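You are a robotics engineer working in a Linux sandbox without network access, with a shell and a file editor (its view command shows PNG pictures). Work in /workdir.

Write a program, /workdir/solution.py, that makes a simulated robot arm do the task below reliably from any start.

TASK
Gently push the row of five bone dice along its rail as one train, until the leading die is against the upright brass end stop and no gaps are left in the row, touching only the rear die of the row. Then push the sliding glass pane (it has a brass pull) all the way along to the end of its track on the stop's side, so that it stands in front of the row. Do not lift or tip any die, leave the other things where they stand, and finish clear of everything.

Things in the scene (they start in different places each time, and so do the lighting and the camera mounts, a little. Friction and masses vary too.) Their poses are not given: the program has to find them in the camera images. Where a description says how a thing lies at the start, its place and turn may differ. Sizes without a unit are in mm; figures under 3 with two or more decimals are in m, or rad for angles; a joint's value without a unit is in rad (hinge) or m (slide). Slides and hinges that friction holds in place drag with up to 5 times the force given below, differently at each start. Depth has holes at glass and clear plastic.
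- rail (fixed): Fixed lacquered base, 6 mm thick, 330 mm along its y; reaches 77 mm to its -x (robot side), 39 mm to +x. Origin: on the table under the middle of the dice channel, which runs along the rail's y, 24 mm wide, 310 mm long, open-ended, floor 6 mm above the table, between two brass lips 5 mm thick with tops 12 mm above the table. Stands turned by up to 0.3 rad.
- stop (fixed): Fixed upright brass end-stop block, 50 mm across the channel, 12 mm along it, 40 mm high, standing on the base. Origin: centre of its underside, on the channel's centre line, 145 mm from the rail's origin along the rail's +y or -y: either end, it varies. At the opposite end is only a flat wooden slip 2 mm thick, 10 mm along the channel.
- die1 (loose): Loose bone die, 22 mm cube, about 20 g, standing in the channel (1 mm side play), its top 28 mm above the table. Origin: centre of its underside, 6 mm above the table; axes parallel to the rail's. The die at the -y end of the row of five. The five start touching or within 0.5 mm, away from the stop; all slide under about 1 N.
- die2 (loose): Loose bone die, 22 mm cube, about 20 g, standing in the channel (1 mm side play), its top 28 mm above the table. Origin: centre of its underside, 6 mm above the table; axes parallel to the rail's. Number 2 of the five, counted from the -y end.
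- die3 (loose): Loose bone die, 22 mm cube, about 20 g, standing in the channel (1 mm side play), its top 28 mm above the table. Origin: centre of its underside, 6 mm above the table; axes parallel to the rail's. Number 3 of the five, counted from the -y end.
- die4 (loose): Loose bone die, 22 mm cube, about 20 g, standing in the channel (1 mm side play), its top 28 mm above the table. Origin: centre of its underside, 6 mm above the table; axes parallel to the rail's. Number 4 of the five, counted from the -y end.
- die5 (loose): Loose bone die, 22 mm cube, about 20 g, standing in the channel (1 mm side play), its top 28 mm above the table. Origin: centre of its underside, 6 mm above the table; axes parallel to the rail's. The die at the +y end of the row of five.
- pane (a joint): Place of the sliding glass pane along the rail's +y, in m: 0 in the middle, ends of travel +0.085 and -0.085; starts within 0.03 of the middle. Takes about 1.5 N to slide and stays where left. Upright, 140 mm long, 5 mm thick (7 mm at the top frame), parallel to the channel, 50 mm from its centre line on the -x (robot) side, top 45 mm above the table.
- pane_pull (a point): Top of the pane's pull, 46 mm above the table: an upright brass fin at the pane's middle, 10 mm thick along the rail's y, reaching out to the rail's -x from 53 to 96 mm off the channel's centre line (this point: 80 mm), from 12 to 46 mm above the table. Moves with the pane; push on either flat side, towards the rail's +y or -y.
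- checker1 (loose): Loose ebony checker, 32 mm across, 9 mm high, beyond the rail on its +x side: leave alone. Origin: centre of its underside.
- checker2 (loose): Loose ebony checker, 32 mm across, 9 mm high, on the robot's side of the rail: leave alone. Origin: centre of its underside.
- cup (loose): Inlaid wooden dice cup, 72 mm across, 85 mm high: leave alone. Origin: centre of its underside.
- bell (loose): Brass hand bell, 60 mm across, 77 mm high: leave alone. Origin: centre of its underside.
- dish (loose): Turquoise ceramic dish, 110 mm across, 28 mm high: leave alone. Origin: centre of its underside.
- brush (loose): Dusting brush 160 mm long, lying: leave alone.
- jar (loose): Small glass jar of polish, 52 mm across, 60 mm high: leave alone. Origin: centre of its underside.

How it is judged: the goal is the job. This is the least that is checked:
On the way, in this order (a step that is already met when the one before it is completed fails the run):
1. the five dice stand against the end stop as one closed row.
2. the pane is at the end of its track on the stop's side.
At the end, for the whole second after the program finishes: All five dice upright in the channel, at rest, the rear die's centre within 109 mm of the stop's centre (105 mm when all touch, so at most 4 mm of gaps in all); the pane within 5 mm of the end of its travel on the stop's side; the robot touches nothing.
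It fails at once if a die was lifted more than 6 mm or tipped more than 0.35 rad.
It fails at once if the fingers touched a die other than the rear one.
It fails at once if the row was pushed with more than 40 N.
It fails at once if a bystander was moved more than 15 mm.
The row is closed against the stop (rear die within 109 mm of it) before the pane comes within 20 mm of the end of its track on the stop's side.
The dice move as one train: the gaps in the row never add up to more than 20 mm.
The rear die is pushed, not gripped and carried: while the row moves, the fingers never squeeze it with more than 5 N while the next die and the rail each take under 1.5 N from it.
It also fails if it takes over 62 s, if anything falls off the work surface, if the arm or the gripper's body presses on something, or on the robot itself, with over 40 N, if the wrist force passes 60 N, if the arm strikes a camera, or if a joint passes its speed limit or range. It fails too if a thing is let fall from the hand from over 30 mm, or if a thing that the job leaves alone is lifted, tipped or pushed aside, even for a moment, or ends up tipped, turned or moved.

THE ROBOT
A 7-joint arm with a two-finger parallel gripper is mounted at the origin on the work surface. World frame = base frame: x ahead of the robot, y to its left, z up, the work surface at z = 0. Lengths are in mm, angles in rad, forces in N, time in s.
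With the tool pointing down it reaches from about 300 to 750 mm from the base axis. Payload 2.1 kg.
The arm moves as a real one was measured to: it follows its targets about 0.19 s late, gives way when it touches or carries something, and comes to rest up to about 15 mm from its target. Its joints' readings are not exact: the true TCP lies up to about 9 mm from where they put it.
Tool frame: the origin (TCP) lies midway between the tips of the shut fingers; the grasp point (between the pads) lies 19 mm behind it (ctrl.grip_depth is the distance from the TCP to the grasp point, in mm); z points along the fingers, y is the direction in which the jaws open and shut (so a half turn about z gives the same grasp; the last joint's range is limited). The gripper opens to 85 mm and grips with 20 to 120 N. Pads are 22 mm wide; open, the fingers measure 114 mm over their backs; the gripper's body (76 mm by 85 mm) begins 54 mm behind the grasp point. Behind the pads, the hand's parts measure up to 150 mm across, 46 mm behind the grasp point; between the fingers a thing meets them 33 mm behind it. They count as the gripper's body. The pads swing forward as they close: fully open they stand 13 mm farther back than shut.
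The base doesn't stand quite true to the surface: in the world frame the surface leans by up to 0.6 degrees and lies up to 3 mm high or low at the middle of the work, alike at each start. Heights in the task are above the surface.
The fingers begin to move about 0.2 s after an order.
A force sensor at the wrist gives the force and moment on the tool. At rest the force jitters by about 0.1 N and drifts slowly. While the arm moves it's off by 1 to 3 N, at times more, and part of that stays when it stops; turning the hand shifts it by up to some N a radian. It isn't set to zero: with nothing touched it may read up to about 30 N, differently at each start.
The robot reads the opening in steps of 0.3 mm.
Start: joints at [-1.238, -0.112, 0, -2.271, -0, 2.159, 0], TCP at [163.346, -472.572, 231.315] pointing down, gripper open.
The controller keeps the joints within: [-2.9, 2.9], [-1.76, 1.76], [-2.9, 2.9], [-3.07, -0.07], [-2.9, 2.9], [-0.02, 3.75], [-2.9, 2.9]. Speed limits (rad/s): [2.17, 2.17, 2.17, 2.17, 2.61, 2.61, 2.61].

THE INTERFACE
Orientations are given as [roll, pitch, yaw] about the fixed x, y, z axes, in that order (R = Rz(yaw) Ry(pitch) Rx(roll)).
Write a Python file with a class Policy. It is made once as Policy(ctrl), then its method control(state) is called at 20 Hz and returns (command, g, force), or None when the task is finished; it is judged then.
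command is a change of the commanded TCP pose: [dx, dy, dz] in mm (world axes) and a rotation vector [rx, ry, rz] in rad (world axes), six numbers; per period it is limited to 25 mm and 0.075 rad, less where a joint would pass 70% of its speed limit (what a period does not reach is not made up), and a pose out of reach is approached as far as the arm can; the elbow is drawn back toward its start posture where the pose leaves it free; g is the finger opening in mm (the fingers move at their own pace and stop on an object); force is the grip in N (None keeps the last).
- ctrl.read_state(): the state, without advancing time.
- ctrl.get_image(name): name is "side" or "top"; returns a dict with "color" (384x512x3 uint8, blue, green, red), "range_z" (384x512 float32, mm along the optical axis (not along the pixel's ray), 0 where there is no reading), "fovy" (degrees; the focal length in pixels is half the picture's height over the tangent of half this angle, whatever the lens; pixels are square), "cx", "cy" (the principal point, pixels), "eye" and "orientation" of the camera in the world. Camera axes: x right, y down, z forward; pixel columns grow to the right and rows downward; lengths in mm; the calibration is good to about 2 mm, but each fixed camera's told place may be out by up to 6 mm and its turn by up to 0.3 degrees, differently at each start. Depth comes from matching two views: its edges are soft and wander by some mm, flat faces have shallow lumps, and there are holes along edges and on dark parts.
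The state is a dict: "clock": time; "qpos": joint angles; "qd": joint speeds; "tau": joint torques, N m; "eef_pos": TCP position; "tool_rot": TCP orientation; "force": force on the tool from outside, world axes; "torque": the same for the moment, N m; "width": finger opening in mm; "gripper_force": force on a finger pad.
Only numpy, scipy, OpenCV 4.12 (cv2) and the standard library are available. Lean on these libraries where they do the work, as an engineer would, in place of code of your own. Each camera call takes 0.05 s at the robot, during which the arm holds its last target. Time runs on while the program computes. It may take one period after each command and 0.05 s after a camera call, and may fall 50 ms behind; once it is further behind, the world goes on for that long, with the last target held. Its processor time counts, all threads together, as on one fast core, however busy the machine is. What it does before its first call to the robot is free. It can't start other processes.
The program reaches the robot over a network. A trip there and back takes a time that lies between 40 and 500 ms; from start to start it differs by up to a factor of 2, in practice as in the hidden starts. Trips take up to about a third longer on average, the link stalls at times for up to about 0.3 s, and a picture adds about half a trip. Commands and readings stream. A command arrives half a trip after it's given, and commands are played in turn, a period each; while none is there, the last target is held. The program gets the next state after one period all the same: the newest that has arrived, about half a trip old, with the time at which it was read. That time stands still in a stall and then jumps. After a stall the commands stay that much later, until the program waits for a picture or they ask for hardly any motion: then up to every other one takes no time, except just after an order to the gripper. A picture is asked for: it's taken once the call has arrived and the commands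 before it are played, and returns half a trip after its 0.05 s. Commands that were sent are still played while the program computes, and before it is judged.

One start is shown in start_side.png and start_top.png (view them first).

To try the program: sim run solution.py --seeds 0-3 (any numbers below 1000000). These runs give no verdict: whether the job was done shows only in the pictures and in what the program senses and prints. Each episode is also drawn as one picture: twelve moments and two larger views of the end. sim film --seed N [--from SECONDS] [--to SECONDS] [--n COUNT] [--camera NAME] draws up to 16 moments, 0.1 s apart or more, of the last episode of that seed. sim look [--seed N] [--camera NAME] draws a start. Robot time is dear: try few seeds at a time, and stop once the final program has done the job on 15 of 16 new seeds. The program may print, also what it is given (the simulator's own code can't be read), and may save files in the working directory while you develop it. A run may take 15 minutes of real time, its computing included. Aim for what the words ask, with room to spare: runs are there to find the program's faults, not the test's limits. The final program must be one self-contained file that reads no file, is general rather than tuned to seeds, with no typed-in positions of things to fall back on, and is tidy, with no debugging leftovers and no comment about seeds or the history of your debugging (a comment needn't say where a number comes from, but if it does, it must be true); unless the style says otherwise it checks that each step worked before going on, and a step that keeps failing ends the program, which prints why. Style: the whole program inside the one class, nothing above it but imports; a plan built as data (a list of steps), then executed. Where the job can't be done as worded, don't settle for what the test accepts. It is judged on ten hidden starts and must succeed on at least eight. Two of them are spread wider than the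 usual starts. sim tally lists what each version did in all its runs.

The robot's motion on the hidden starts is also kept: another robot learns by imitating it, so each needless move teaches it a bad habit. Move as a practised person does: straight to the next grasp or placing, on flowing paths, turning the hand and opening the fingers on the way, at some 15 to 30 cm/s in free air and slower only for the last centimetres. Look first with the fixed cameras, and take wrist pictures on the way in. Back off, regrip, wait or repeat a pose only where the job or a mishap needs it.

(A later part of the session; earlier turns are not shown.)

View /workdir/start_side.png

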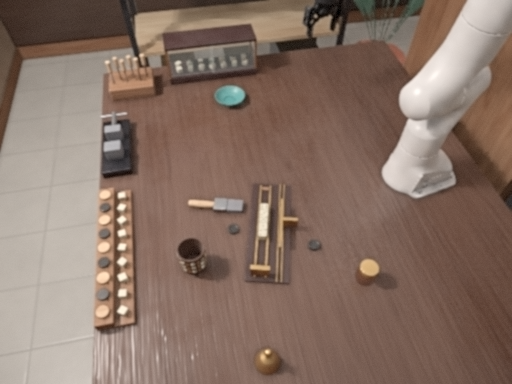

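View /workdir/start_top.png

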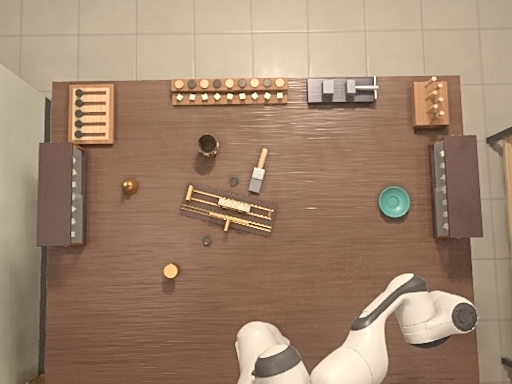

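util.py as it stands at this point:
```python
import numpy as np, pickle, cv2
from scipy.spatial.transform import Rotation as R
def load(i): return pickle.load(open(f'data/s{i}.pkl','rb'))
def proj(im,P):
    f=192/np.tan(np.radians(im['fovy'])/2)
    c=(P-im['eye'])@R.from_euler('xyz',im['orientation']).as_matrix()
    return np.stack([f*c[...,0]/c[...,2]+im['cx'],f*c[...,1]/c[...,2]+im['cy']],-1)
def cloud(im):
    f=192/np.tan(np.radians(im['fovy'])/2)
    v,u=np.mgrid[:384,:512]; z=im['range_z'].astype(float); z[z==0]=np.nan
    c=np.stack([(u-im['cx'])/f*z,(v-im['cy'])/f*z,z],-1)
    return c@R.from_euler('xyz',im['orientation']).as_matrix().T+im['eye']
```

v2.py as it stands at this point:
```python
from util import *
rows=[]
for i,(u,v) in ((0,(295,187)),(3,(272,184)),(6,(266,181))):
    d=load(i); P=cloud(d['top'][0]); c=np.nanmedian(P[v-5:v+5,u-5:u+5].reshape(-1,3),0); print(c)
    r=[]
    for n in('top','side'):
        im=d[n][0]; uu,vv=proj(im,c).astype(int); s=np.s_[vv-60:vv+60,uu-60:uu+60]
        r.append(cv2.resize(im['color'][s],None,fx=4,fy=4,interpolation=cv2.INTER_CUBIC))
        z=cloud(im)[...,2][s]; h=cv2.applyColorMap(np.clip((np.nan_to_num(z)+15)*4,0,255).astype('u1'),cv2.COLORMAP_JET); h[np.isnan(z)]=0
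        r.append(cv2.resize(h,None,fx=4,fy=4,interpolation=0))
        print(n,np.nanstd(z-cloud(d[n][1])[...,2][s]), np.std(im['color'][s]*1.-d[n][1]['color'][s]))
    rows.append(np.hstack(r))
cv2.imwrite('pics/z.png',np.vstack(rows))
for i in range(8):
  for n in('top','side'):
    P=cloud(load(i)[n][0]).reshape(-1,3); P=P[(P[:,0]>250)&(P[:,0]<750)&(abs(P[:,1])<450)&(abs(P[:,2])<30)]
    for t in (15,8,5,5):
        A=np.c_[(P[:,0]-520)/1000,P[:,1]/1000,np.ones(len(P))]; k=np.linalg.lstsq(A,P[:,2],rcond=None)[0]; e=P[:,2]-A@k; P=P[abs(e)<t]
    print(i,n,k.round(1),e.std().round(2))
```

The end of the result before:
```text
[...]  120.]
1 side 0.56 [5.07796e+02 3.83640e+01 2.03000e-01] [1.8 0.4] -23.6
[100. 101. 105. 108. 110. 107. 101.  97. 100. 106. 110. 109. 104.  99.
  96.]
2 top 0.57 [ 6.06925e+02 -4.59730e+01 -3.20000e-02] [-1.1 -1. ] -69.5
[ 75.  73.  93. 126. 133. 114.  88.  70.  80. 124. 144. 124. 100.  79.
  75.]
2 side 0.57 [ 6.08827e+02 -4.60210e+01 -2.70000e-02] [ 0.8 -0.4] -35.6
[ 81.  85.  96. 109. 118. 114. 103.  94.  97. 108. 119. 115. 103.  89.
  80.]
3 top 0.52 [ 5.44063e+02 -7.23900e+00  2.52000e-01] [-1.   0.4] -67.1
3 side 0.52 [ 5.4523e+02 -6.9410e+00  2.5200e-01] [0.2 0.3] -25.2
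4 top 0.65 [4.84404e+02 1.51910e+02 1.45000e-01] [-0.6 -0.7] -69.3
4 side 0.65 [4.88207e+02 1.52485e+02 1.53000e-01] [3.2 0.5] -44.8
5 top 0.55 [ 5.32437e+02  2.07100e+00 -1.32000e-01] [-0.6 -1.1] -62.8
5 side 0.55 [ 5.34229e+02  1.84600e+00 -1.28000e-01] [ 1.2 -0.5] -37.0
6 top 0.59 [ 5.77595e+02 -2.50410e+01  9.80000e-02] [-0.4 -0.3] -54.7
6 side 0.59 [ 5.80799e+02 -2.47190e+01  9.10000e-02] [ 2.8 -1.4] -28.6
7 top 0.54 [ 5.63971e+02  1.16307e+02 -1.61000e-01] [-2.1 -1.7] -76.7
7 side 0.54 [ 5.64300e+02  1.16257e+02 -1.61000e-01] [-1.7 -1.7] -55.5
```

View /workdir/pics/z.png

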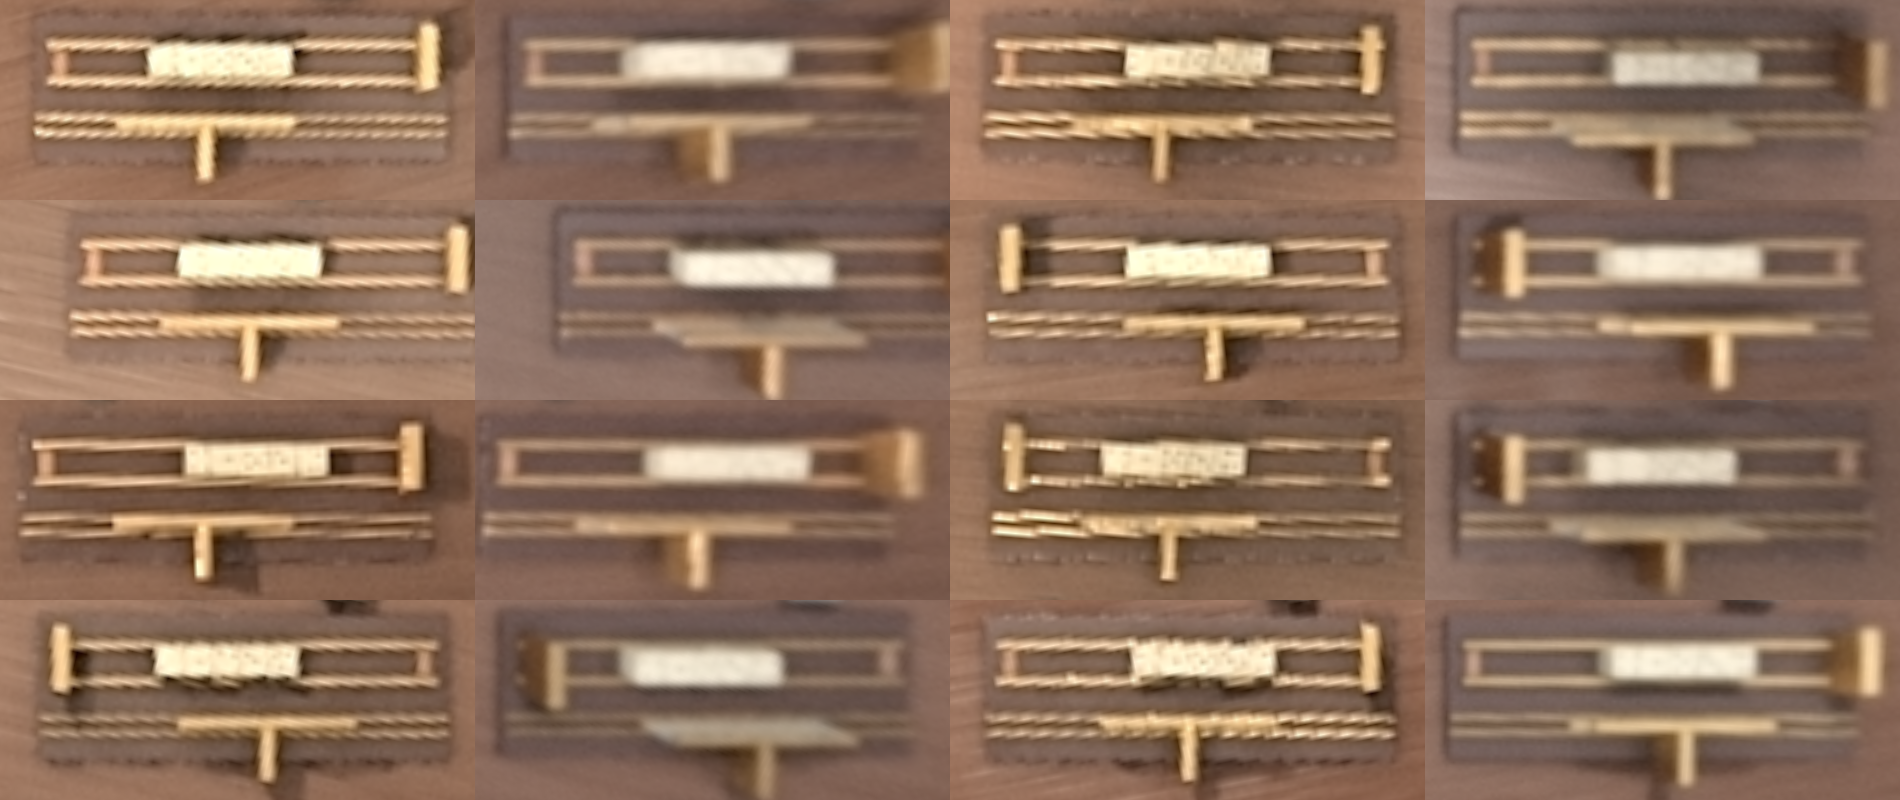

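```bash
cd /workdir; cat > solution.py <<'E'
import cv2
import numpy as np
from scipy import ndimage, optimize
from scipy.interpolate import BSpline
from scipy.spatial.transform import Rotation


class Policy:
    """Pushes the dice to their stop, then the pane in front of them, with shut fingers.

    Units are mm, s, N and rad. A rail pose is (x, y, yaw) in the world. In the rail's
    frame y runs along the channel and z is the height above the table.
    """

    class StepFailed(Exception):
        """A step did not have its effect; the message says why."""

    # The things, in the rail's frame.
    LIP_X, LIP_TOP = 14.5, 12.0
    TRACK_X = -50.0
    STOP_Y, STOP_HALF, STOP_TOP = 145.0, 6.0, 40.0
    ROW_HALF, DIE_TOP = 55.0, 28.0
    ROW_HOME = STOP_Y - STOP_HALF - ROW_HALF
    PULL_X, PULL_HALF, PULL_TOP = -82.0, 5.0, 46.0
    PANE_HOME = 85.0

    # The robot.
    PERIOD = 0.05
    LAG = 0.30
    FINGER_HALF = 8.0
    FREE_SPEED, ACCELERATION = 280.0, 550.0

    BLUE, GREEN = 0, 1

    def __init__(self, ctrl):
        self.ctrl = ctrl
        self.program = self.execute()

    def control(self, state):
        self.state = state
        return next(self.program, None)

    # ------------------------------------------------------------------ seeing

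    def look(self, name):
        view = dict(self.ctrl.get_image(name))
        view["focal"] = view["color"].shape[0] / 2 / np.tan(np.radians(view["fovy"]) / 2)
        view["axes"] = Rotation.from_euler("xyz", view["orientation"]).as_matrix()
        view["color"] = cv2.GaussianBlur(view["color"].astype(np.float32), (0, 0), 0.6)
        return view

    @staticmethod
    def fit_table(view):
        """The table as this camera sees it: (a, b, c) in z = a x + b y + c."""
        depth = view["range_z"][::3, ::3]
        row, col = 3 * np.indices(depth.shape)
        rays = np.stack([(col - view["cx"]) / view["focal"], (row - view["cy"]) / view["focal"],
                         np.ones(depth.shape)], -1)
        x, y, z = ((rays * depth[..., None])[depth > 0] @ view["axes"].T + view["eye"]).T
        near = (x > 250) & (x < 750) & (abs(y) < 450) & (abs(z) < 35)
        terms, z = np.c_[x, y, np.ones(len(x))][near], z[near]
        return optimize.least_squares(lambda plane: terms @ plane - z, [0, 0, np.median(z)],
                                      jac=lambda _: terms.copy(), loss="cauchy", f_scale=4, x_scale="jac", ftol=1e-4).x

    @staticmethod
    def to_world(rail, x, y, z):
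        x, y, z = np.broadcast_arrays(x, y, z)
        cos, sin = np.cos(rail[2]), np.sin(rail[2])
        return np.stack([rail[0] + cos * x - sin * y, rail[1] + sin * x + cos * y, z], -1)

    def shifted(self, rail, x=0.0, y=0.0, turn=0.0):
        return np.r_[self.to_world(rail, x, y, 0.0)[:2], rail[2] + turn]

    def sample(self, view, rail, xs, ys, z, channel=GREEN):
        """The picture's brightness on the level grid xs by ys of the rail's frame."""
        points = self.to_world(rail, np.asarray(xs)[:, None], np.asarray(ys)[None], z)
        points[..., 2] += points[..., :2] @ view["table"][:2] + view["table"][2]
        seen = (points - view["eye"]) @ view["axes"]
        col = view["focal"] * seen[..., 0] / seen[..., 2] + view["cx"]
        row = view["focal"] * seen[..., 1] / seen[..., 2] + view["cy"]
        return ndimage.map_coordinates(view["color"][..., channel], [row, col], order=1,
                                       mode="nearest")

    def find_rail(self, view):
        """A rough rail pose: where the bright pattern of lips, track and dice matches best."""
        def detail(image):
            return cv2.GaussianBlur(image, (0, 0), 0.7) - cv2.GaussianBlur(image, (0, 0), 5)

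        xs, ys = np.arange(180, 900, 3), np.arange(-600, 600, 3)
        table = detail(self.sample(view, (0, 0, 0), xs, ys, self.LIP_TOP))
        across, along = np.mgrid[-135:136:3, -180:181:3]
        matches = []
        for yaw in np.arange(-0.5, 0.51, 0.025):
            x, y, _ = np.moveaxis(self.to_world((0, 0, -yaw), across, along, 0), -1, 0)
            brass = (abs(abs(x) - self.LIP_X) < 3) | (abs(x - self.TRACK_X) < 7)
            pattern = brass & (abs(y) < 155) | (abs(x) < 12) & (abs(y) < 45)
            scores = cv2.matchTemplate(table, detail(pattern.astype(np.float32)),
                                       cv2.TM_CCOEFF_NORMED)
            _, score, _, (col, row) = cv2.minMaxLoc(scores)
            matches.append((score, xs[row] - across[0, 0], ys[col] - along[0, 0], yaw))
        score, *rail = max(matches)
        self.dbg('rail', score)
        if score < 0.3:
            raise self.StepFailed("the rail is not to be seen")
        return np.array(rail)

    def align_to_lips(self, view, rail):
        """Refines the rail's sideways place and its turn on the channel's two bright lips."""
        xs = np.add.outer([-self.LIP_X, self.LIP_X], [-6.5, 0, 6.5]).ravel()
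        weights = np.tile([1, -2, 1], 2)
        ys = np.r_[-135:-70:4, 71:136:4]

        def pose(shift):
            return self.shifted(rail, x=shift[0], turn=shift[1] / 150)

        def cost(shift):
            return weights @ self.sample(view, pose(shift), xs, ys, self.LIP_TOP).mean(1)

        def polish(function, start, args):
            return optimize.minimize(function, start, args, "Nelder-Mead", options={
                "initial_simplex": start + np.eye(3, 2), "xatol": 0.1, "fatol": 0.1})

        return pose(optimize.brute(cost, (slice(-20, 21, 2), slice(-3, 4, 3)), finish=polish))

    def find_face(self, view, xs, z, half, reach, channel, what):
        """The rail y of the middle of a bright top face that is 2 * half long."""
        step, band = 0.25, 7.0
        ys = np.arange(-reach - half - 2 * band, reach + half + 2 * band, step)
        profile = self.sample(view, view["rail"], xs, ys, z, channel).mean(0)
        profile = ndimage.uniform_filter1d(profile, int(band / step) + 1)
        middles = np.arange(-reach, reach, step)
        contrast = np.mean([np.interp(middles + edge * (half - band / 2), ys, profile)
                            - np.interp(middles + edge * (half + band / 2), ys, profile)
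                            for edge in view["edges"]], 0)
        self.dbg(what, contrast.max(), contrast[abs(middles-middles[contrast.argmax()])>12].max(), middles[contrast.argmax()])
        if contrast.max() < 12:
            raise self.StepFailed(f"the {what} is not to be seen")
        return middles[contrast.argmax()]

    def find_stop(self, view):
        return self.find_face(view, [-22, -20, 0, 20, 22], self.STOP_TOP, self.STOP_HALF, 200,
                              self.GREEN, "stop")

    def find_row(self, view):
        return self.find_face(view, np.arange(-7, 8, 2), self.DIE_TOP, self.ROW_HALF, 100,
                              self.BLUE, "row of dice")

    def find_pull(self, view):
        return self.find_face(view, np.arange(-90, -67, 2), self.PULL_TOP, self.PULL_HALF, 100,
                              self.GREEN, "pane's pull")

    def survey(self):
        top, side = self.look("top"), self.look("side")
        top["table"], side["table"] = self.fit_table(top), self.fit_table(side)
        top["edges"] = (-1, 1)
        top["rail"] = self.align_to_lips(top, self.find_rail(top))
        stop = self.find_stop(top)
        self.ahead = np.sign(stop)
        top["rail"] = self.align_to_lips(top, self.shifted(top["rail"], y=stop - self.ahead * self.STOP_Y))
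        self.row, self.pull = self.find_row(top), self.find_pull(top)
        side["edges"] = (np.sign(top["rail"][1] - side["eye"][1]),)
        side["rail"] = self.align_to_lips(side, top["rail"])
        side["rail"] = self.shifted(side["rail"], y=self.find_row(side) - self.row)
        self.find_pull(side)
        self.rail = (top["rail"] + side["rail"]) / 2
        self.table = (top["table"] + side["table"]) / 2
        self.top, self.side = top, side
        self.dbg('rails', *top['rail'], *(side['rail']-top['rail']), self.table@[*self.rail[:2],1])

    def dbg(self, n, *a): print(n, np.round(a,2).tolist(), end='; ')
E
cat > t1.py <<'E'
from util import *
import time
from solution import Policy
class C:
    def __init__(s,d): s.d=d
    def get_image(s,n): return s.d[n][0]
Policy.execute=lambda s:None
for i in range(8):
    p=Policy(C(load(i))); t=time.process_time(); p.survey(); print('\n  ',i,time.process_time()-t)
E
OMP_NUM_THREADS=1 OPENBLAS_NUM_THREADS=1 python3 t1.py
cat solution.py > exp.py; cat >> exp.py <<'E'
    def execute(s):
        import pickle
        s.survey(); log=[]; ims=[]
        s.c=s.state['eef_pos'].copy(); s.yaw=s.state['tool_rot'][2]
        def go(p,yaw,T,hold=0,guard=None):
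            p0,y0=s.c.copy(),s.yaw; n=int(T*20); f0=s.state['force'].copy()
            for k in range(1,n+1+int(hold*20)):
                u=min(k/n,1); u=u if guard else u*u*(3-2*u)
                c=p0+(p-p0)*u; y=y0+(yaw-y0)*u; d=np.r_[c-s.c,0,0,y-s.yaw]; s.c,s.yaw=c,y
                log.append((c,s.state)); yield d,0,20
                if guard and np.linalg.norm(s.state['force']-f0)>guard: return
        a=s.ahead; y=s.row-a*(55+8+22); W=lambda *p:s.to_world(s.rail,*p); Y=s.rail[2]
        yield from go(W(0,y,110),Y,3)
        yield from go(W(0,y,40),Y,.8,1)
        ims.append(s.ctrl.get_image('side'))
        yield from go(W(0,y,-15),Y,2.5,guard=5)
        z=s.state['eef_pos'][2]
        yield from go(W(0,y,z+7),Y,.3,1)
        ims.append(s.ctrl.get_image('side'))
        yield from go(W(0,a*55,z+7),Y,3,guard=10)
        yield from go(s.c,Y,.5)
        ims.append(s.ctrl.get_image('side'))
        yield from go(W(0,a*0,z+20),Y,.5)
        yield from go(W(-80,s.pull-a*40,80),Y,1,.5)
        ims.append(s.ctrl.get_image('side'))
        pickle.dump(dict(log=log,ims=ims,rail=s.rail,a=a,side=s.side),open('data/e%d.pkl'%(s.top['eye'][0]*1000),'wb'))
E
sim run exp.py --seeds 2-3
```

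```text
rail [0.59]; stop [84.77, 13.93, -153.25]; row of dice [105.46, 37.76, 18.75]; pane's pull [103.97, 5.94, 31.25]; row of dice [67.5, 9.71, 13.75]; pane's pull [50.55, 6.56, 33.25]; rails [546.02, -139.71, -0.29, -7.4, -2.99, 0.0, -4.95]; 
   0 0.134232605
rail [0.57]; stop [78.97, 14.97, -152.75]; row of dice [111.9, 38.71, 18.75]; pane's pull [89.53, 7.93, 19.0]; row of dice [76.01, 8.62, 0.0]; pane's pull [46.44, 10.28, 23.25]; rails [511.58, 10.41, 0.21, 5.59, -17.99, -0.0, 0.17]; 
   1 0.10710078199999995
rail [0.55]; stop [72.97, 18.18, -136.25]; row of dice [101.05, 39.21, -23.75]; pane's pull [103.92, 7.1, 19.75]; row of dice [71.41, 25.31, -17.75]; pane's pull [61.01, 6.24, 21.5]; rails [607.11, -36.2, -0.03, 2.11, 5.94, 0.0, 2.22]; 
   2 0.112250026
rail [0.52]; stop [80.18, 12.64, 142.5]; row of dice [107.16, 30.8, 14.0]; pane's pull [91.08, 3.97, -17.0]; row of dice [72.02, 20.68, 17.75]; pane's pull [26.39, 9.07, -15.5]; rails [545.13, -11.8, 0.25, 0.34, 3.96, -0.0, 0.05]; 
   3 0.11019056400000005
rail [0.65]; stop [76.77, 10.91, -150.0]; row of dice [93.4, 33.82, -7.75]; pane's pull [72.82, 3.34, 19.75]; row of dice [61.73, 11.45, -10.75]; pane's pull [52.42, 16.73, 21.5]; rails [484.5, 151.17, 0.15, 4.35, -2.39, 0.01, -6.96]; 
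   4 0.10777602199999992
rail [0.54]; stop [79.5, 15.34, 148.25]; row of dice [110.32, 30.59, -3.25]; pane's pull [96.25, 4.75, -15.75]; row of dice [69.38, 26.8, -5.0]; pane's pull [72.94, 10.15, -14.0]; rails [531.79, -2.82, -0.13, 1.62, -1.98, 0.0, -2.25]; 
   5 0.10479803100000007
rail [0.59]; stop [65.89, 14.98, 140.0]; row of dice [89.46, 26.97, 19.0]; pane's pull [81.81, 3.53, 23.0]; row of dice [67.96, 24.29, 17.5]; pane's pull [35.15, 10.89, 25.0]; rails [578.23, -32.1, 0.1, 3.41, -1.17, -0.01, -1.06]; 
   6 0.10961082500000008
rail [0.56]; stop [79.06, 17.0, -143.75]; row of dice [96.38, 39.81, -12.75]; pane's pull [95.75, 5.63, -2.25]; row of dice [73.5, 28.74, -7.0]; pane's pull [68.85, 5.59, -2.0]; rails [563.83, 115.29, -0.16, 1.23, 5.63, -0.0, 1.14]; 
   7 0.10854653299999995
seed 2: ran (15.58 s, 0.07 s of it while the program computed)
  peaks (forces smoothed over 0.04 s; joint_speed as a share of its limit): {'wrist_N': 12.63, 'joint_speed': 0.25}
  printed:
    rail [0.55]; stop [72.97, 18.18, -136.25]; row of dice [101.05, 39.21, -23.75]; pane's pull [103.92, 7.1, 19.75]; row of dice [71.9, 25.43, -18.0]; pane's pull [60.56, 5.99, 21.5]; rails [607.11, -36.2, -0.03, 2.1, 5.69, 0.0, 2.13]; 
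seed 3: ran (15.86 s, 0.07 s of it while the program computed)
  peaks (forces smoothed over 0.04 s; joint_speed as a share of its limit): {'wrist_N': 14.97, 'joint_speed': 0.18}
  printed:
    rail [0.52]; stop [80.18, 12.64, 142.5]; row of dice [107.16, 30.8, 14.0]; pane's pull [91.08, 3.97, -17.0]; row of dice [71.63, 21.44, 17.75]; pane's pull [26.07, 9.59, -15.25]; rails [545.13, -11.8, 0.25, 0.39, 3.97, -0.0, 0.12]; 
seed 2 drawn, picture: /workdir/pics/film_10_2.png
seed 3 drawn, picture: /workdir/pics/film_10_3.png
2 run
```

```bash
cd /workdir; cat > a1.py <<'E'
from util import *
import glob
np.set_printoptions(suppress=True,linewidth=200,precision=1)
rows=[]
for f in sorted(glob.glob('data/e*.pkl')):
    d=pickle.load(open(f,'rb')); r=d['rail']; M=R.from_euler('z',r[2]).as_matrix(); o=np.r_[r[:2],0]; print(f)
    for k,(c,s) in enumerate(d['log']):
        if k%(4)==0: print(k,'%.2f'%s['clock'],(c-o)@M,(s['eef_pos']-o)@M,(s['force']-d['log'][0][1]['force'])@M,(R.from_euler('xyz',s['tool_rot'])*R.from_euler('xyz',[np.pi,0,r[2]]).inv()).as_rotvec()*1000,round(s['width']))
    u,v=proj(d['ims'][0],o+[0,0,40]).astype(int)
    rows.append(np.hstack([cv2.resize(im['color'][v-60:v+60,u-60:u+60],None,fx=4,fy=4,interpolation=2) for im in d['ims']]))
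cv2.imwrite('pics/z.png',np.vstack(rows))
E
python3 a1.py; sed 's/^for i/Policy.fit_table=lambda s,v:np.zeros(3)\nfor i/' t1.py > t2.py; python3 t2.py | grep -o 'rails.*'
```

View /workdir/pics/z.png

View /workdir/pics/film_10_3.png

```text
data/e351821.pkl
0 0.00 [-431.4 -450.7  229.7] [-431.8 -451.1  229.8] [0. 0. 0.] [    2.1     2.9 -1207.6] 85
4 0.56 [-423.3 -441.   227.4] [-431.8 -451.1  229.8] [ 0.  -0.1  0. ] [    2.1     2.9 -1207.6] 85
8 0.76 [-405.5 -420.   222.5] [-430.4 -449.3  228.5] [-0.5 -0.8  0.2] [    3.8     5.4 -1203.7] 70
12 0.96 [-379.7 -389.4  215.4] [-418.4 -437.1  222.3] [-0.7 -0.6  1. ] [   10.5    18.5 -1171.4] 40
16 1.16 [-347.4 -351.   206.4] [-395.7 -413.4  215.3] [-0.7 -1.1  0.3] [   10.1    27.3 -1107.4] 8
20 1.35 [-310.1 -306.8  196.1] [-367.6 -381.1  208.2] [-1.1 -0.8 -0.9] [    6.     30.1 -1025. ] 0
24 1.56 [-269.4 -258.4  184.7] [-330.9 -337.5  198.9] [-0.3  0.6 -0.5] [   5.3   28.4 -920.2] 0
28 1.76 [-226.7 -207.7  172.9] [-292.  -290.1  188.6] [ 0.6 -1.4 -0.4] [   3.1   26.2 -810.4] 0
32 1.95 [-183.6 -156.6  160.9] [-254.3 -241.2  180.1] [-1.4  0.  -0.3] [  -3.3   21.5 -699.2] 0
36 2.16 [-141.7 -106.9  149.3] [-214.3 -186.7  170.6] [0.1 0.3 0. ] [ -12.4   12.7 -575.5] 0
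40 2.35 [-102.5  -60.3  138.4] [-177.5 -135.3  159.4] [0.  0.8 0. ] [  -4.6    6.9 -466.9] 0
44 2.56 [-67.5 -18.8 128.7] [-137.   -85.5  149.1] [0.1 0.  0.8] [  -2.4    5.4 -350. ] 0
48 2.74 [-38.2  15.9 120.6] [-103.1  -45.9  140. ] [ 0.5  1.  -1. ] [  -2.9    6.1 -253.1] 0
52 2.95 [-16.3  42.  114.5] [-67.4  -5.2 129.6] [ 0.1 -0.   0.1] [   0.5    1.1 -156.1] 0
56 3.15 [ -3.1  57.5 110.9] [-38.   29.1 120.7] [0.8 0.2 0.6] [  9.3  -8.5 -80.2] 0
60 3.35 [  0.   61.2 109.2] [-17.1  52.1 113.5] [ 1.  -0.   0.3] [ 14.8 -12.9 -32.6] 0
64 3.55 [ 0.  61.2 93.8] [ -6.   63.2 109.1] [0.6 0.6 0.1] [ 15.9 -11.5 -14.7] 0
68 3.76 [ 0.  61.2 68.5] [ -4.4  62.6 103.7] [-0.4  0.3  0.9] [  9.4  -5.9 -13.8] 0
72 3.95 [ 0.  61.3 46.5] [-7.7 60.8 88.2] [0.2 0.3 0.8] [  5.7  10.4 -15.7] 0
76 4.15 [ 0.  61.3 40. ] [-7.7 61.2 62.5] [-0.7  0.  -0.1] [  9.2  14.8 -17. ] 0
80 4.36 [ 0.  61.3 40. ] [-8.9 61.4 41. ] [-0.3  0.  -0.9] [  9.6  19.  -17.3] 0
84 4.55 [ 0.  61.3 40. ] [-8.5 60.4 37.5] [-0.   0.4  0.3] [  3.6  18.8 -15.2] 0
88 4.75 [ 0.  61.3 40. ] [-6.4 59.5 38.4] [0.3 0.2 0.1] [ -3.3  15.4 -11.7] 0
92 4.95 [ 0.  61.3 40. ] [-6.1 58.4 38. ] [ 0.1  0.1 -0. ] [-9.2 15.3 -8.7] 0
96 5.15 [ 0.  61.3 38.9] [-6.  58.2 37.6] [ 0.1  0.1 -0. ] [-10.   15.7  -8.1] 0
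100 5.53 [ 0.  61.3 34.5] [-5.7 58.4 37.2] [-0.2  0.3  0.2] [-10.4  15.8  -7.6] 0
104 5.73 [ 0.  61.3 30.1] [-5.4 57.9 37. ] [ 0.1 -0.1  0.4] [-10.9  15.   -8. ] 0
108 5.92 [ 0.  61.3 25.7] [-5.3 57.9 34.8] [-0.5 -0.1  0.5] [-11.1  14.3  -7.9] 0
112 6.13 [ 0.  61.3 21.3] [-5.5 58.1 29.9] [-0.1  0.1  0.1] [-10.8  14.6  -7.8] 0
116 6.33 [ 0.  61.3 16.9] [-5.8 58.1 25.2] [ 0.4 -0.1 -0.2] [-10.4  14.9  -7.8] 0
120 6.53 [ 0.  61.3 12.5] [-6.  58.1 21. ] [-0.1 -0.3 -0.2] [-10.1  15.   -7.8] 0
124 6.72 [ 0.  61.3  8.1] [-6.3 58.2 16.7] [ 0.3  0.5 -0.3] [-9.8 15.1 -7.9] 0
128 6.92 [ 0.  61.3  9.7] [-6.  58.2 13.3] [0.2 0.2 0.8] [-9.6 13.2 -7.7] 0
132 7.13 [ 0.  61.3 20.5] [-5.4 58.3 12.5] [-0.3 -0.1  2.4] [-9.5 10.9 -7.7] 0
136 7.33 [ 0.  61.3 20.5] [-4.3 58.5 13.2] [-0.5  0.3 -0.3] [-8.1  9.3 -7.8] 0
140 7.53 [ 0.  61.3 20.5] [-2.2 58.9 14.6] [-0.1  0.1  0. ] [-7.1  5.6 -7.7] 0
144 7.73 [ 0.  61.3 20.5] [-2.  58.9 14.7] [-0.3  0.1 -0.2] [-7.1  5.5 -7.7] 0
148 7.92 [ 0.  61.3 20.5] [-2.1 58.9 14.6] [-0.3  0.1 -0.2] [-7.2  5.8 -7.7] 0
152 8.12 [ 0.  61.3 20.5] [-2.2 58.8 14.5] [-0.1  0.2  0.1] [-7.3  6.1 -7.7] 0
156 8.50 [ 0.  53.5 20.5] [-2.2 58.8 14.4] [-0.1  0.1 -0.1] [-7.5  6.2 -7.6] 0
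160 8.71 [-0.  45.8 20.5] [-2.  56.1 14.4] [ 0.   0.2 -0.6] [-8.3  6.3 -7.2] 0
164 8.90 [ 0.  38.  20.5] [-1.7 49.2 14.2] [0.3 0.4 0. ] [-10.9   6.8  -6.9] 0
168 9.11 [ 0.  30.3 20.5] [-1.4 41.8 14. ] [-0.2  0.3  0. ] [-13.3   7.2  -6.2] 0
172 9.30 [-0.  22.5 20.5] [-1.2 34.8 14.1] [ 0.2  0.2 -0. ] [-13.5   7.4  -5.9] 0
176 9.50 [ 0.  14.7 20.5] [-1.  27.3 14.1] [-0.1  0.  -0.2] [-13.1   7.6  -5.9] 0
180 9.62 [ 0.   7.  20.5] [-0.9 22.8 14.1] [-0.2  0.4 -0. ] [-13.1   7.7  -5.9] 0
184 9.91 [-0.  -0.8 20.5] [-0.8 12.6 14.2] [ 0.  -0.1 -0.5] [-13.    7.8  -6.2] 0
188 10.10 [ 0.  -8.5 20.5] [-0.8  7.8 14.2] [ 0.3  0.4 -0.4] [-12.9   7.9  -5.6] 0
192 10.30 [  0.  -16.2  20.5] [-1.   0.1 14.2] [ 0.4  0.3 -0.3] [-12.9   8.1  -5.7] 0
196 10.50 [ -0.  -24.   20.5] [-1.2 -8.1 14.3] [-0.3  0.4  0.1] [-12.8   8.3  -6. ] 0
200 10.70 [  0.  -31.8  20.5] [ -1.5 -15.8  14.3] [0.5 1.2 0.2] [-12.8   8.3  -5.9] 0
204 10.90 [  0.  -39.5  20.5] [ -1.9 -23.4  14.4] [0.2 0.2 0.3] [-12.7   8.4  -5.8] 0
208 11.11 [ -0.  -47.3  20.5] [ -1.9 -25.2  14.5] [-0.2  4.4  0.5] [-7.3  7.7 -4.9] 0
212 11.29 [  0.  -55.   20.5] [ -1.8 -25.5  14.6] [-0.5  7.7  1.1] [-3.2  7.2 -3.2] 0
216 11.51 [  0.  -55.   20.5] [ -1.6 -25.8  14.7] [-0.9 11.   1.3] [ 2.6  6.3 -1.7] 0
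220 11.70 [  0.  -55.   20.5] [ -1.4 -25.9  14.8] [-1.  12.5  1.2] [ 7.3  5.5 -0.5] 0
224 12.11 [ -0.  -49.3  21.9] [ -1.4 -25.8  14.9] [-0.8 12.4  1.2] [ 8.4  5.3 -0.2] 0
228 12.31 [ -0.  -19.4  28.9] [ -1.4 -25.7  14.9] [-0.6 10.6  0.9] [8.6 5.3 0.1] 0
232 12.52 [ 0.   0.  33.5] [ -0.3 -24.3  16.7] [ 0.4 -0.7 -0.7] [8.7 2.2 2.1] 0
236 12.72 [-8.3  6.2 38.3] [  3.7 -12.4  23.5] [ 0.7 -0.3  0.5] [ 7.7 -8.5  2.9] 0
240 12.92 [-28.2  21.   49.9] [ 4.8  2.3 28. ] [ 0.1  0.4 -0. ] [  7.6 -12.2   6.1] 0
244 13.12 [-51.8  38.7  63.6] [-5.8  9.8 32.8] [ 0.6 -0.4 -0.3] [ 7.8 -6.   3.9] 0
248 13.32 [-71.7  53.5  75.2] [-26.1  25.7  45. ] [ 0.7  0.5 -0.3] [9.3 0.  2.7] 0
252 13.52 [-80.   59.8  80. ] [-49.3  45.4  60.4] [-0.2  0.4  0.2] [10.7  1.7  3.7] 0
256 13.72 [-80.   59.8  80. ] [-68.   57.8  71.8] [-0.8  0.2  0. ] [10.7  1.5  4.3] 0
260 13.92 [-80.   59.8  80. ] [-75.3  59.7  75.7] [0.2 0.1 0.1] [10.1  1.7  4.1] 0
data/e364857.pkl
0 0.00 [-485.2 -351.   229.7] [-485.6 -351.2  229.8] [0. 0. 0.] [    1.8     3.3 -1490.5] 85
4 0.62 [-476.  -345.7  227.4] [-485.6 -351.2  229.8] [-0.1 -0.   0.1] [    1.7     3.3 -1490.4] 85
8 0.82 [-456.1 -334.2  222.5] [-484.7 -350.5  229.1] [-0.4  0.  -0.5] [    2.4     4.8 -1488.4] 73
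12 1.02 [-427.1 -317.4  215.4] [-473.6 -345.   224.5] [-0.7  0.  -0.3] [    6.5    15.4 -1461.8] 44
16 1.23 [-390.7 -296.5  206.4] [-450.4 -333.9  216.9] [-0.8 -0.9 -0.6] [    8.     25.7 -1395.4] 12
20 1.42 [-348.8 -272.2  196. ] [-420.4 -317.7  209.5] [-0.  -0.6 -0.4] [    3.6    29.3 -1304.3] 0
24 1.62 [-302.9 -245.8  184.7] [-381.1 -294.8  200.4] [-1.1 -0.5  0. ] [   -2.3    30.4 -1182.7] 0
28 1.82 [-254.9 -218.1  172.9] [-337.5 -269.1  190.1] [-0.6 -0.5  0.1] [   -3.8    28.5 -1050.9] 0
32 2.02 [-206.5 -190.1  160.9] [-291.9 -240.5  180.5] [-1.1  0.4 -0. ] [  -7.2   24.4 -909. ] 0
36 2.23 [-159.3 -163.   149.3] [-245.8 -210.5  172.5] [ 0.3 -0.4  0.4] [ -13.4   17.8 -761.5] 0
40 2.42 [-115.2 -137.5  138.4] [-202.6 -180.6  160.6] [-1.  -0.3  1.3] [ -12.3   12.2 -622.6] 0
44 2.62 [ -75.9 -114.8  128.7] [-155.6 -149.6  148.9] [ 0.6 -0.3 -1.8] [  -1.     8.2 -479.7] 0
48 2.83 [-43.  -95.8 120.6] [-113.8 -125.3  139.2] [-0.2  0.6  0. ] [   0.4    7.7 -349.1] 0
52 3.02 [-18.3 -81.6 114.5] [ -76.9 -104.3  129.8] [-0.3 -0.4 -0.5] [   0.8    9.  -232.9] 0
56 3.23 [ -3.5 -73.  110.9] [-45.6 -86.9 121.4] [-0.5 -0.7 -0.6] [   2.6    8.9 -137.3] 0
60 3.42 [  0.  -71.  109.2] [-22.2 -73.6 115.2] [-0.4  0.3 -0.3] [  6.6   6.1 -69.6] 0
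64 3.62 [  0.  -71.   93.8] [ -7.4 -65.8 110.7] [-0.2 -0.1 -0.9] [ 10.8   3.8 -29.1] 0
68 3.83 [  0.  -71.   68.5] [ -5.6 -66.2 106.7] [-0.2  0.1  0. ] [  9.6   8.  -19.9] 0
72 4.03 [  0.  -71.   46.5] [ -5.2 -67.7  92.5] [-0.2 -0.4  0.2] [  9.8   9.7 -18.6] 0
76 4.22 [  0. -71.  40.] [ -4.4 -68.2  66.5] [ 0.1 -0.4 -0.5] [ 12.4  11.3 -13.9] 0
80 4.42 [  0. -71.  40.] [ -5.3 -67.6  44.4] [-0.3  0.3 -0.9] [ 15.3  15.1 -12.5] 0
84 4.62 [  0. -71.  40.] [ -5.9 -67.6  37.8] [-0.7  0.2 -0.1] [ 12.4  17.1 -11.5] 0
88 4.83 [  0. -71.  40.] [ -5.3 -68.4  37.9] [-0.6  0.5 -0.2] [  7.3  16.2 -10. ] 0
92 5.03 [  0. -71.  40.] [ -5.4 -69.3  37.6] [-0.5  0.1 -0.6] [ 2.5 16.5 -8.8] 0
96 5.22 [  0.  -71.   38.9] [ -5.6 -70.1  37.4] [-0.4 -0.  -0.7] [-2.  16.9 -8. ] 0
100 5.64 [  0.  -71.   34.5] [ -5.6 -70.7  37.1] [-0.1 -0.  -0.6] [-6.7 17.4 -7. ] 0
104 5.83 [  0.  -71.   30.1] [ -5.5 -71.2  37. ] [ 0.  -0.2 -0.4] [-7.4 16.6 -7.3] 0
108 6.03 [  0.  -71.   25.7] [ -5.3 -71.5  35.5] [-0.4  0.2 -0.3] [-8.  15.4 -7.4] 0
112 6.24 [  0.  -71.   21.3] [ -5.4 -71.1  30.9] [-0.7  0.1  0.2] [-7.6 15.6 -7.2] 0
116 6.44 [  0.  -71.   16.9] [ -5.6 -71.   26. ] [-0.4 -0.  -0.3] [-7.2 15.8 -7.2] 0
120 6.64 [  0.  -71.   12.5] [ -5.8 -70.9  21.6] [-0.2  0.4 -0. ] [-6.8 15.8 -7.3] 0
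124 6.84 [  0.  -71.    8.1] [ -6.1 -70.7  17.4] [-0.8  0.1 -0.7] [-6.5 15.8 -7.2] 0
128 7.03 [  0.  -71.    9.9] [ -6.1 -70.6  14.3] [-2.7  0.4  2. ] [-6.4 15.2 -7.2] 0
132 7.24 [  0.  -71.   21.2] [ -6.  -70.6  14.1] [-2.8  0.5  7. ] [-6.8 15.2 -7.3] 0
136 7.43 [  0.  -71.   21.2] [ -5.8 -70.7  14.4] [-1.9  0.2  0.8] [-5.9 14.7 -7.6] 0
140 7.64 [  0.  -71.   21.2] [ -3.7 -71.4  15.8] [-0.4 -0.3 -0.3] [-5.3 10.8 -7.3] 0
144 7.84 [  0.  -71.   21.2] [ -3.1 -71.5  16.1] [-0.4 -0.1 -0.4] [-5.3  9.9 -7.1] 0
148 8.04 [  0.  -71.   21.2] [ -3.2 -71.5  16. ] [-0.4 -0.  -0.3] [-5.3 10.1 -7.1] 0
152 8.23 [  0.  -71.   21.2] [ -3.2 -71.5  15.9] [-0.4 -0.1 -0.4] [-5.4 10.3 -7.2] 0
156 8.71 [ -0.  -62.6  21.2] [ -3.3 -71.5  15.8] [-0.3 -0.1 -0.6] [-5.5 10.6 -7. ] 0
160 8.91 [  0.  -54.2  21.2] [ -2.5 -69.7  15.9] [-0.7 -0.4 -0.6] [-5.1 10.5 -4.9] 0
164 9.11 [  0.  -45.8  21.2] [  0.3 -62.7  15.8] [-0.  -0.3 -0.7] [-3.2 10.4  4.8] 0
168 9.30 [ -0.  -37.4  21.2] [  2.  -54.7  15.3] [-0.7 -0.4  0.1] [-1.7 12.1 14. ] 0
172 9.51 [  0.  -29.   21.2] [  1.8 -46.7  15.2] [ 0.1 -0.9 -0.1] [-2.  15.3 15.9] 0
176 9.71 [  0.  -20.6  21.2] [  1.3 -38.   15.2] [-0.7 -0.6 -0.2] [-2.1 17.8 16.3] 0
180 9.90 [  0.  -12.2  21.2] [  1.2 -30.   15.2] [-0.5 -0.7 -0.2] [-2.3 18.3 16.4] 0
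184 10.11 [ 0.  -3.8 21.2] [  1.2 -21.5  15.2] [-0.4 -0.1 -0.7] [-2.6 18.3 16.4] 0
188 10.31 [ 0.   4.6 21.2] [  1.2 -13.1  15.2] [-1.  -0.6 -0.5] [-2.9 18.2 16.4] 0
192 10.50 [ 0.  13.  21.2] [ 1.3 -5.  15.3] [-1.  -0.3  0.1] [-3.2 18.1 16.4] 0
196 10.71 [ 0.  21.4 21.2] [ 1.3  3.7 15.3] [ 0.1 -0.7 -0.9] [-3.5 17.9 16.3] 0
200 10.91 [ 0.  29.8 21.2] [ 1.4 12.  15.4] [-0.4 -0.4 -0.2] [-3.8 17.8 16.2] 0
204 11.08 [ 0.  38.2 21.2] [ 1.7 14.8 16. ] [-0.1 -5.3 -0.9] [-6.1 14.3 13.5] 0
208 11.31 [ 0.  46.6 21.2] [ 1.6 15.  16.8] [-0.4 -7.3 -0.8] [-9.2 10.4  8.1] 0
212 11.51 [-0.  52.9 21.2] [ 1.6 15.4 17.5] [ -0.8 -10.6  -0.6] [-11.6   7.5   4.1] 0
216 11.70 [-0.  52.9 21.2] [ 1.7 15.8 18.4] [ -1.2 -14.1  -0.1] [-14.5   4.2  -0.5] 0
220 11.91 [-0.  52.9 21.2] [ 1.6 16.  19.4] [ -0.9 -15.    0. ] [-17.2   1.7  -3.6] 0
224 12.38 [-0.  41.5 24. ] [ 1.7 16.  20. ] [ -1.1 -14.7   0.4] [-19.2   0.7  -3.1] 0
228 12.57 [ 0.  11.4 31.3] [ 1.8 15.7 20.3] [ -0.8 -11.7   0.2] [-19.5   0.2  -3.5] 0
232 12.78 [-0.6 -0.4 34.5] [ 2.3 14.5 21.7] [-0.8 -1.1 -0.6] [-19.   -2.4  -5.4] 0
236 12.97 [-12.5  -8.9  41.3] [ 2.3  6.7 25.1] [ 0.1  0.3 -0.8] [-12.7  -7.9  -4.5] 0
240 13.18 [-34.  -24.2  53.7] [ 0.  -4.5 28.4] [-0.2 -0.1 -0.8] [-12.5  -9.4  -6.2] 0
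244 13.36 [-57.5 -40.9  67.1] [ -6.8 -13.4  33.7] [ 0.5  0.2 -0.3] [-12.7  -7.8  -5.1] 0
248 13.57 [-75.1 -53.5  77.2] [-28.5 -32.   46.2] [-0.7 -0.2 -2.1] [-14.1  -4.9  -5.6] 0
252 13.78 [-80. -57.  80.] [-52.3 -50.4  60.9] [-0.7 -1.   0.7] [-15.5  -3.8  -7. ] 0
256 13.97 [-80. -57.  80.] [-69.2 -60.9  71.6] [-1.2 -0.5 -0.4] [-15.9  -4.4  -7.5] 0
260 14.18 [-80. -57.  80.] [-74.9 -61.7  75.2] [-0.6  0.  -0.4] [-15.7  -5.7  -6.8] 0
rails [545.54, -139.17, -0.29, -6.15, 1.32, 0.0, 0.0]; 
rails [512.48, 9.76, 0.2, 5.65, -12.62, -0.0, 0.0]; 
rails [607.83, -36.97, -0.03, 1.43, 6.71, 0.0, 0.0]; 
rails [545.17, -11.79, 0.25, 0.42, 3.21, -0.0, 0.0]; 
rails [483.91, 151.11, 0.15, 6.12, 2.92, 0.01, 0.0]; 
rails [531.55, -3.05, -0.13, 2.12, -0.03, 0.0, 0.0]; 
rails [578.91, -31.53, 0.1, 3.49, 6.63, -0.01, 0.0]; 
rails [563.86, 115.28, -0.16, 0.96, 3.9, -0.0, 0.0];
```

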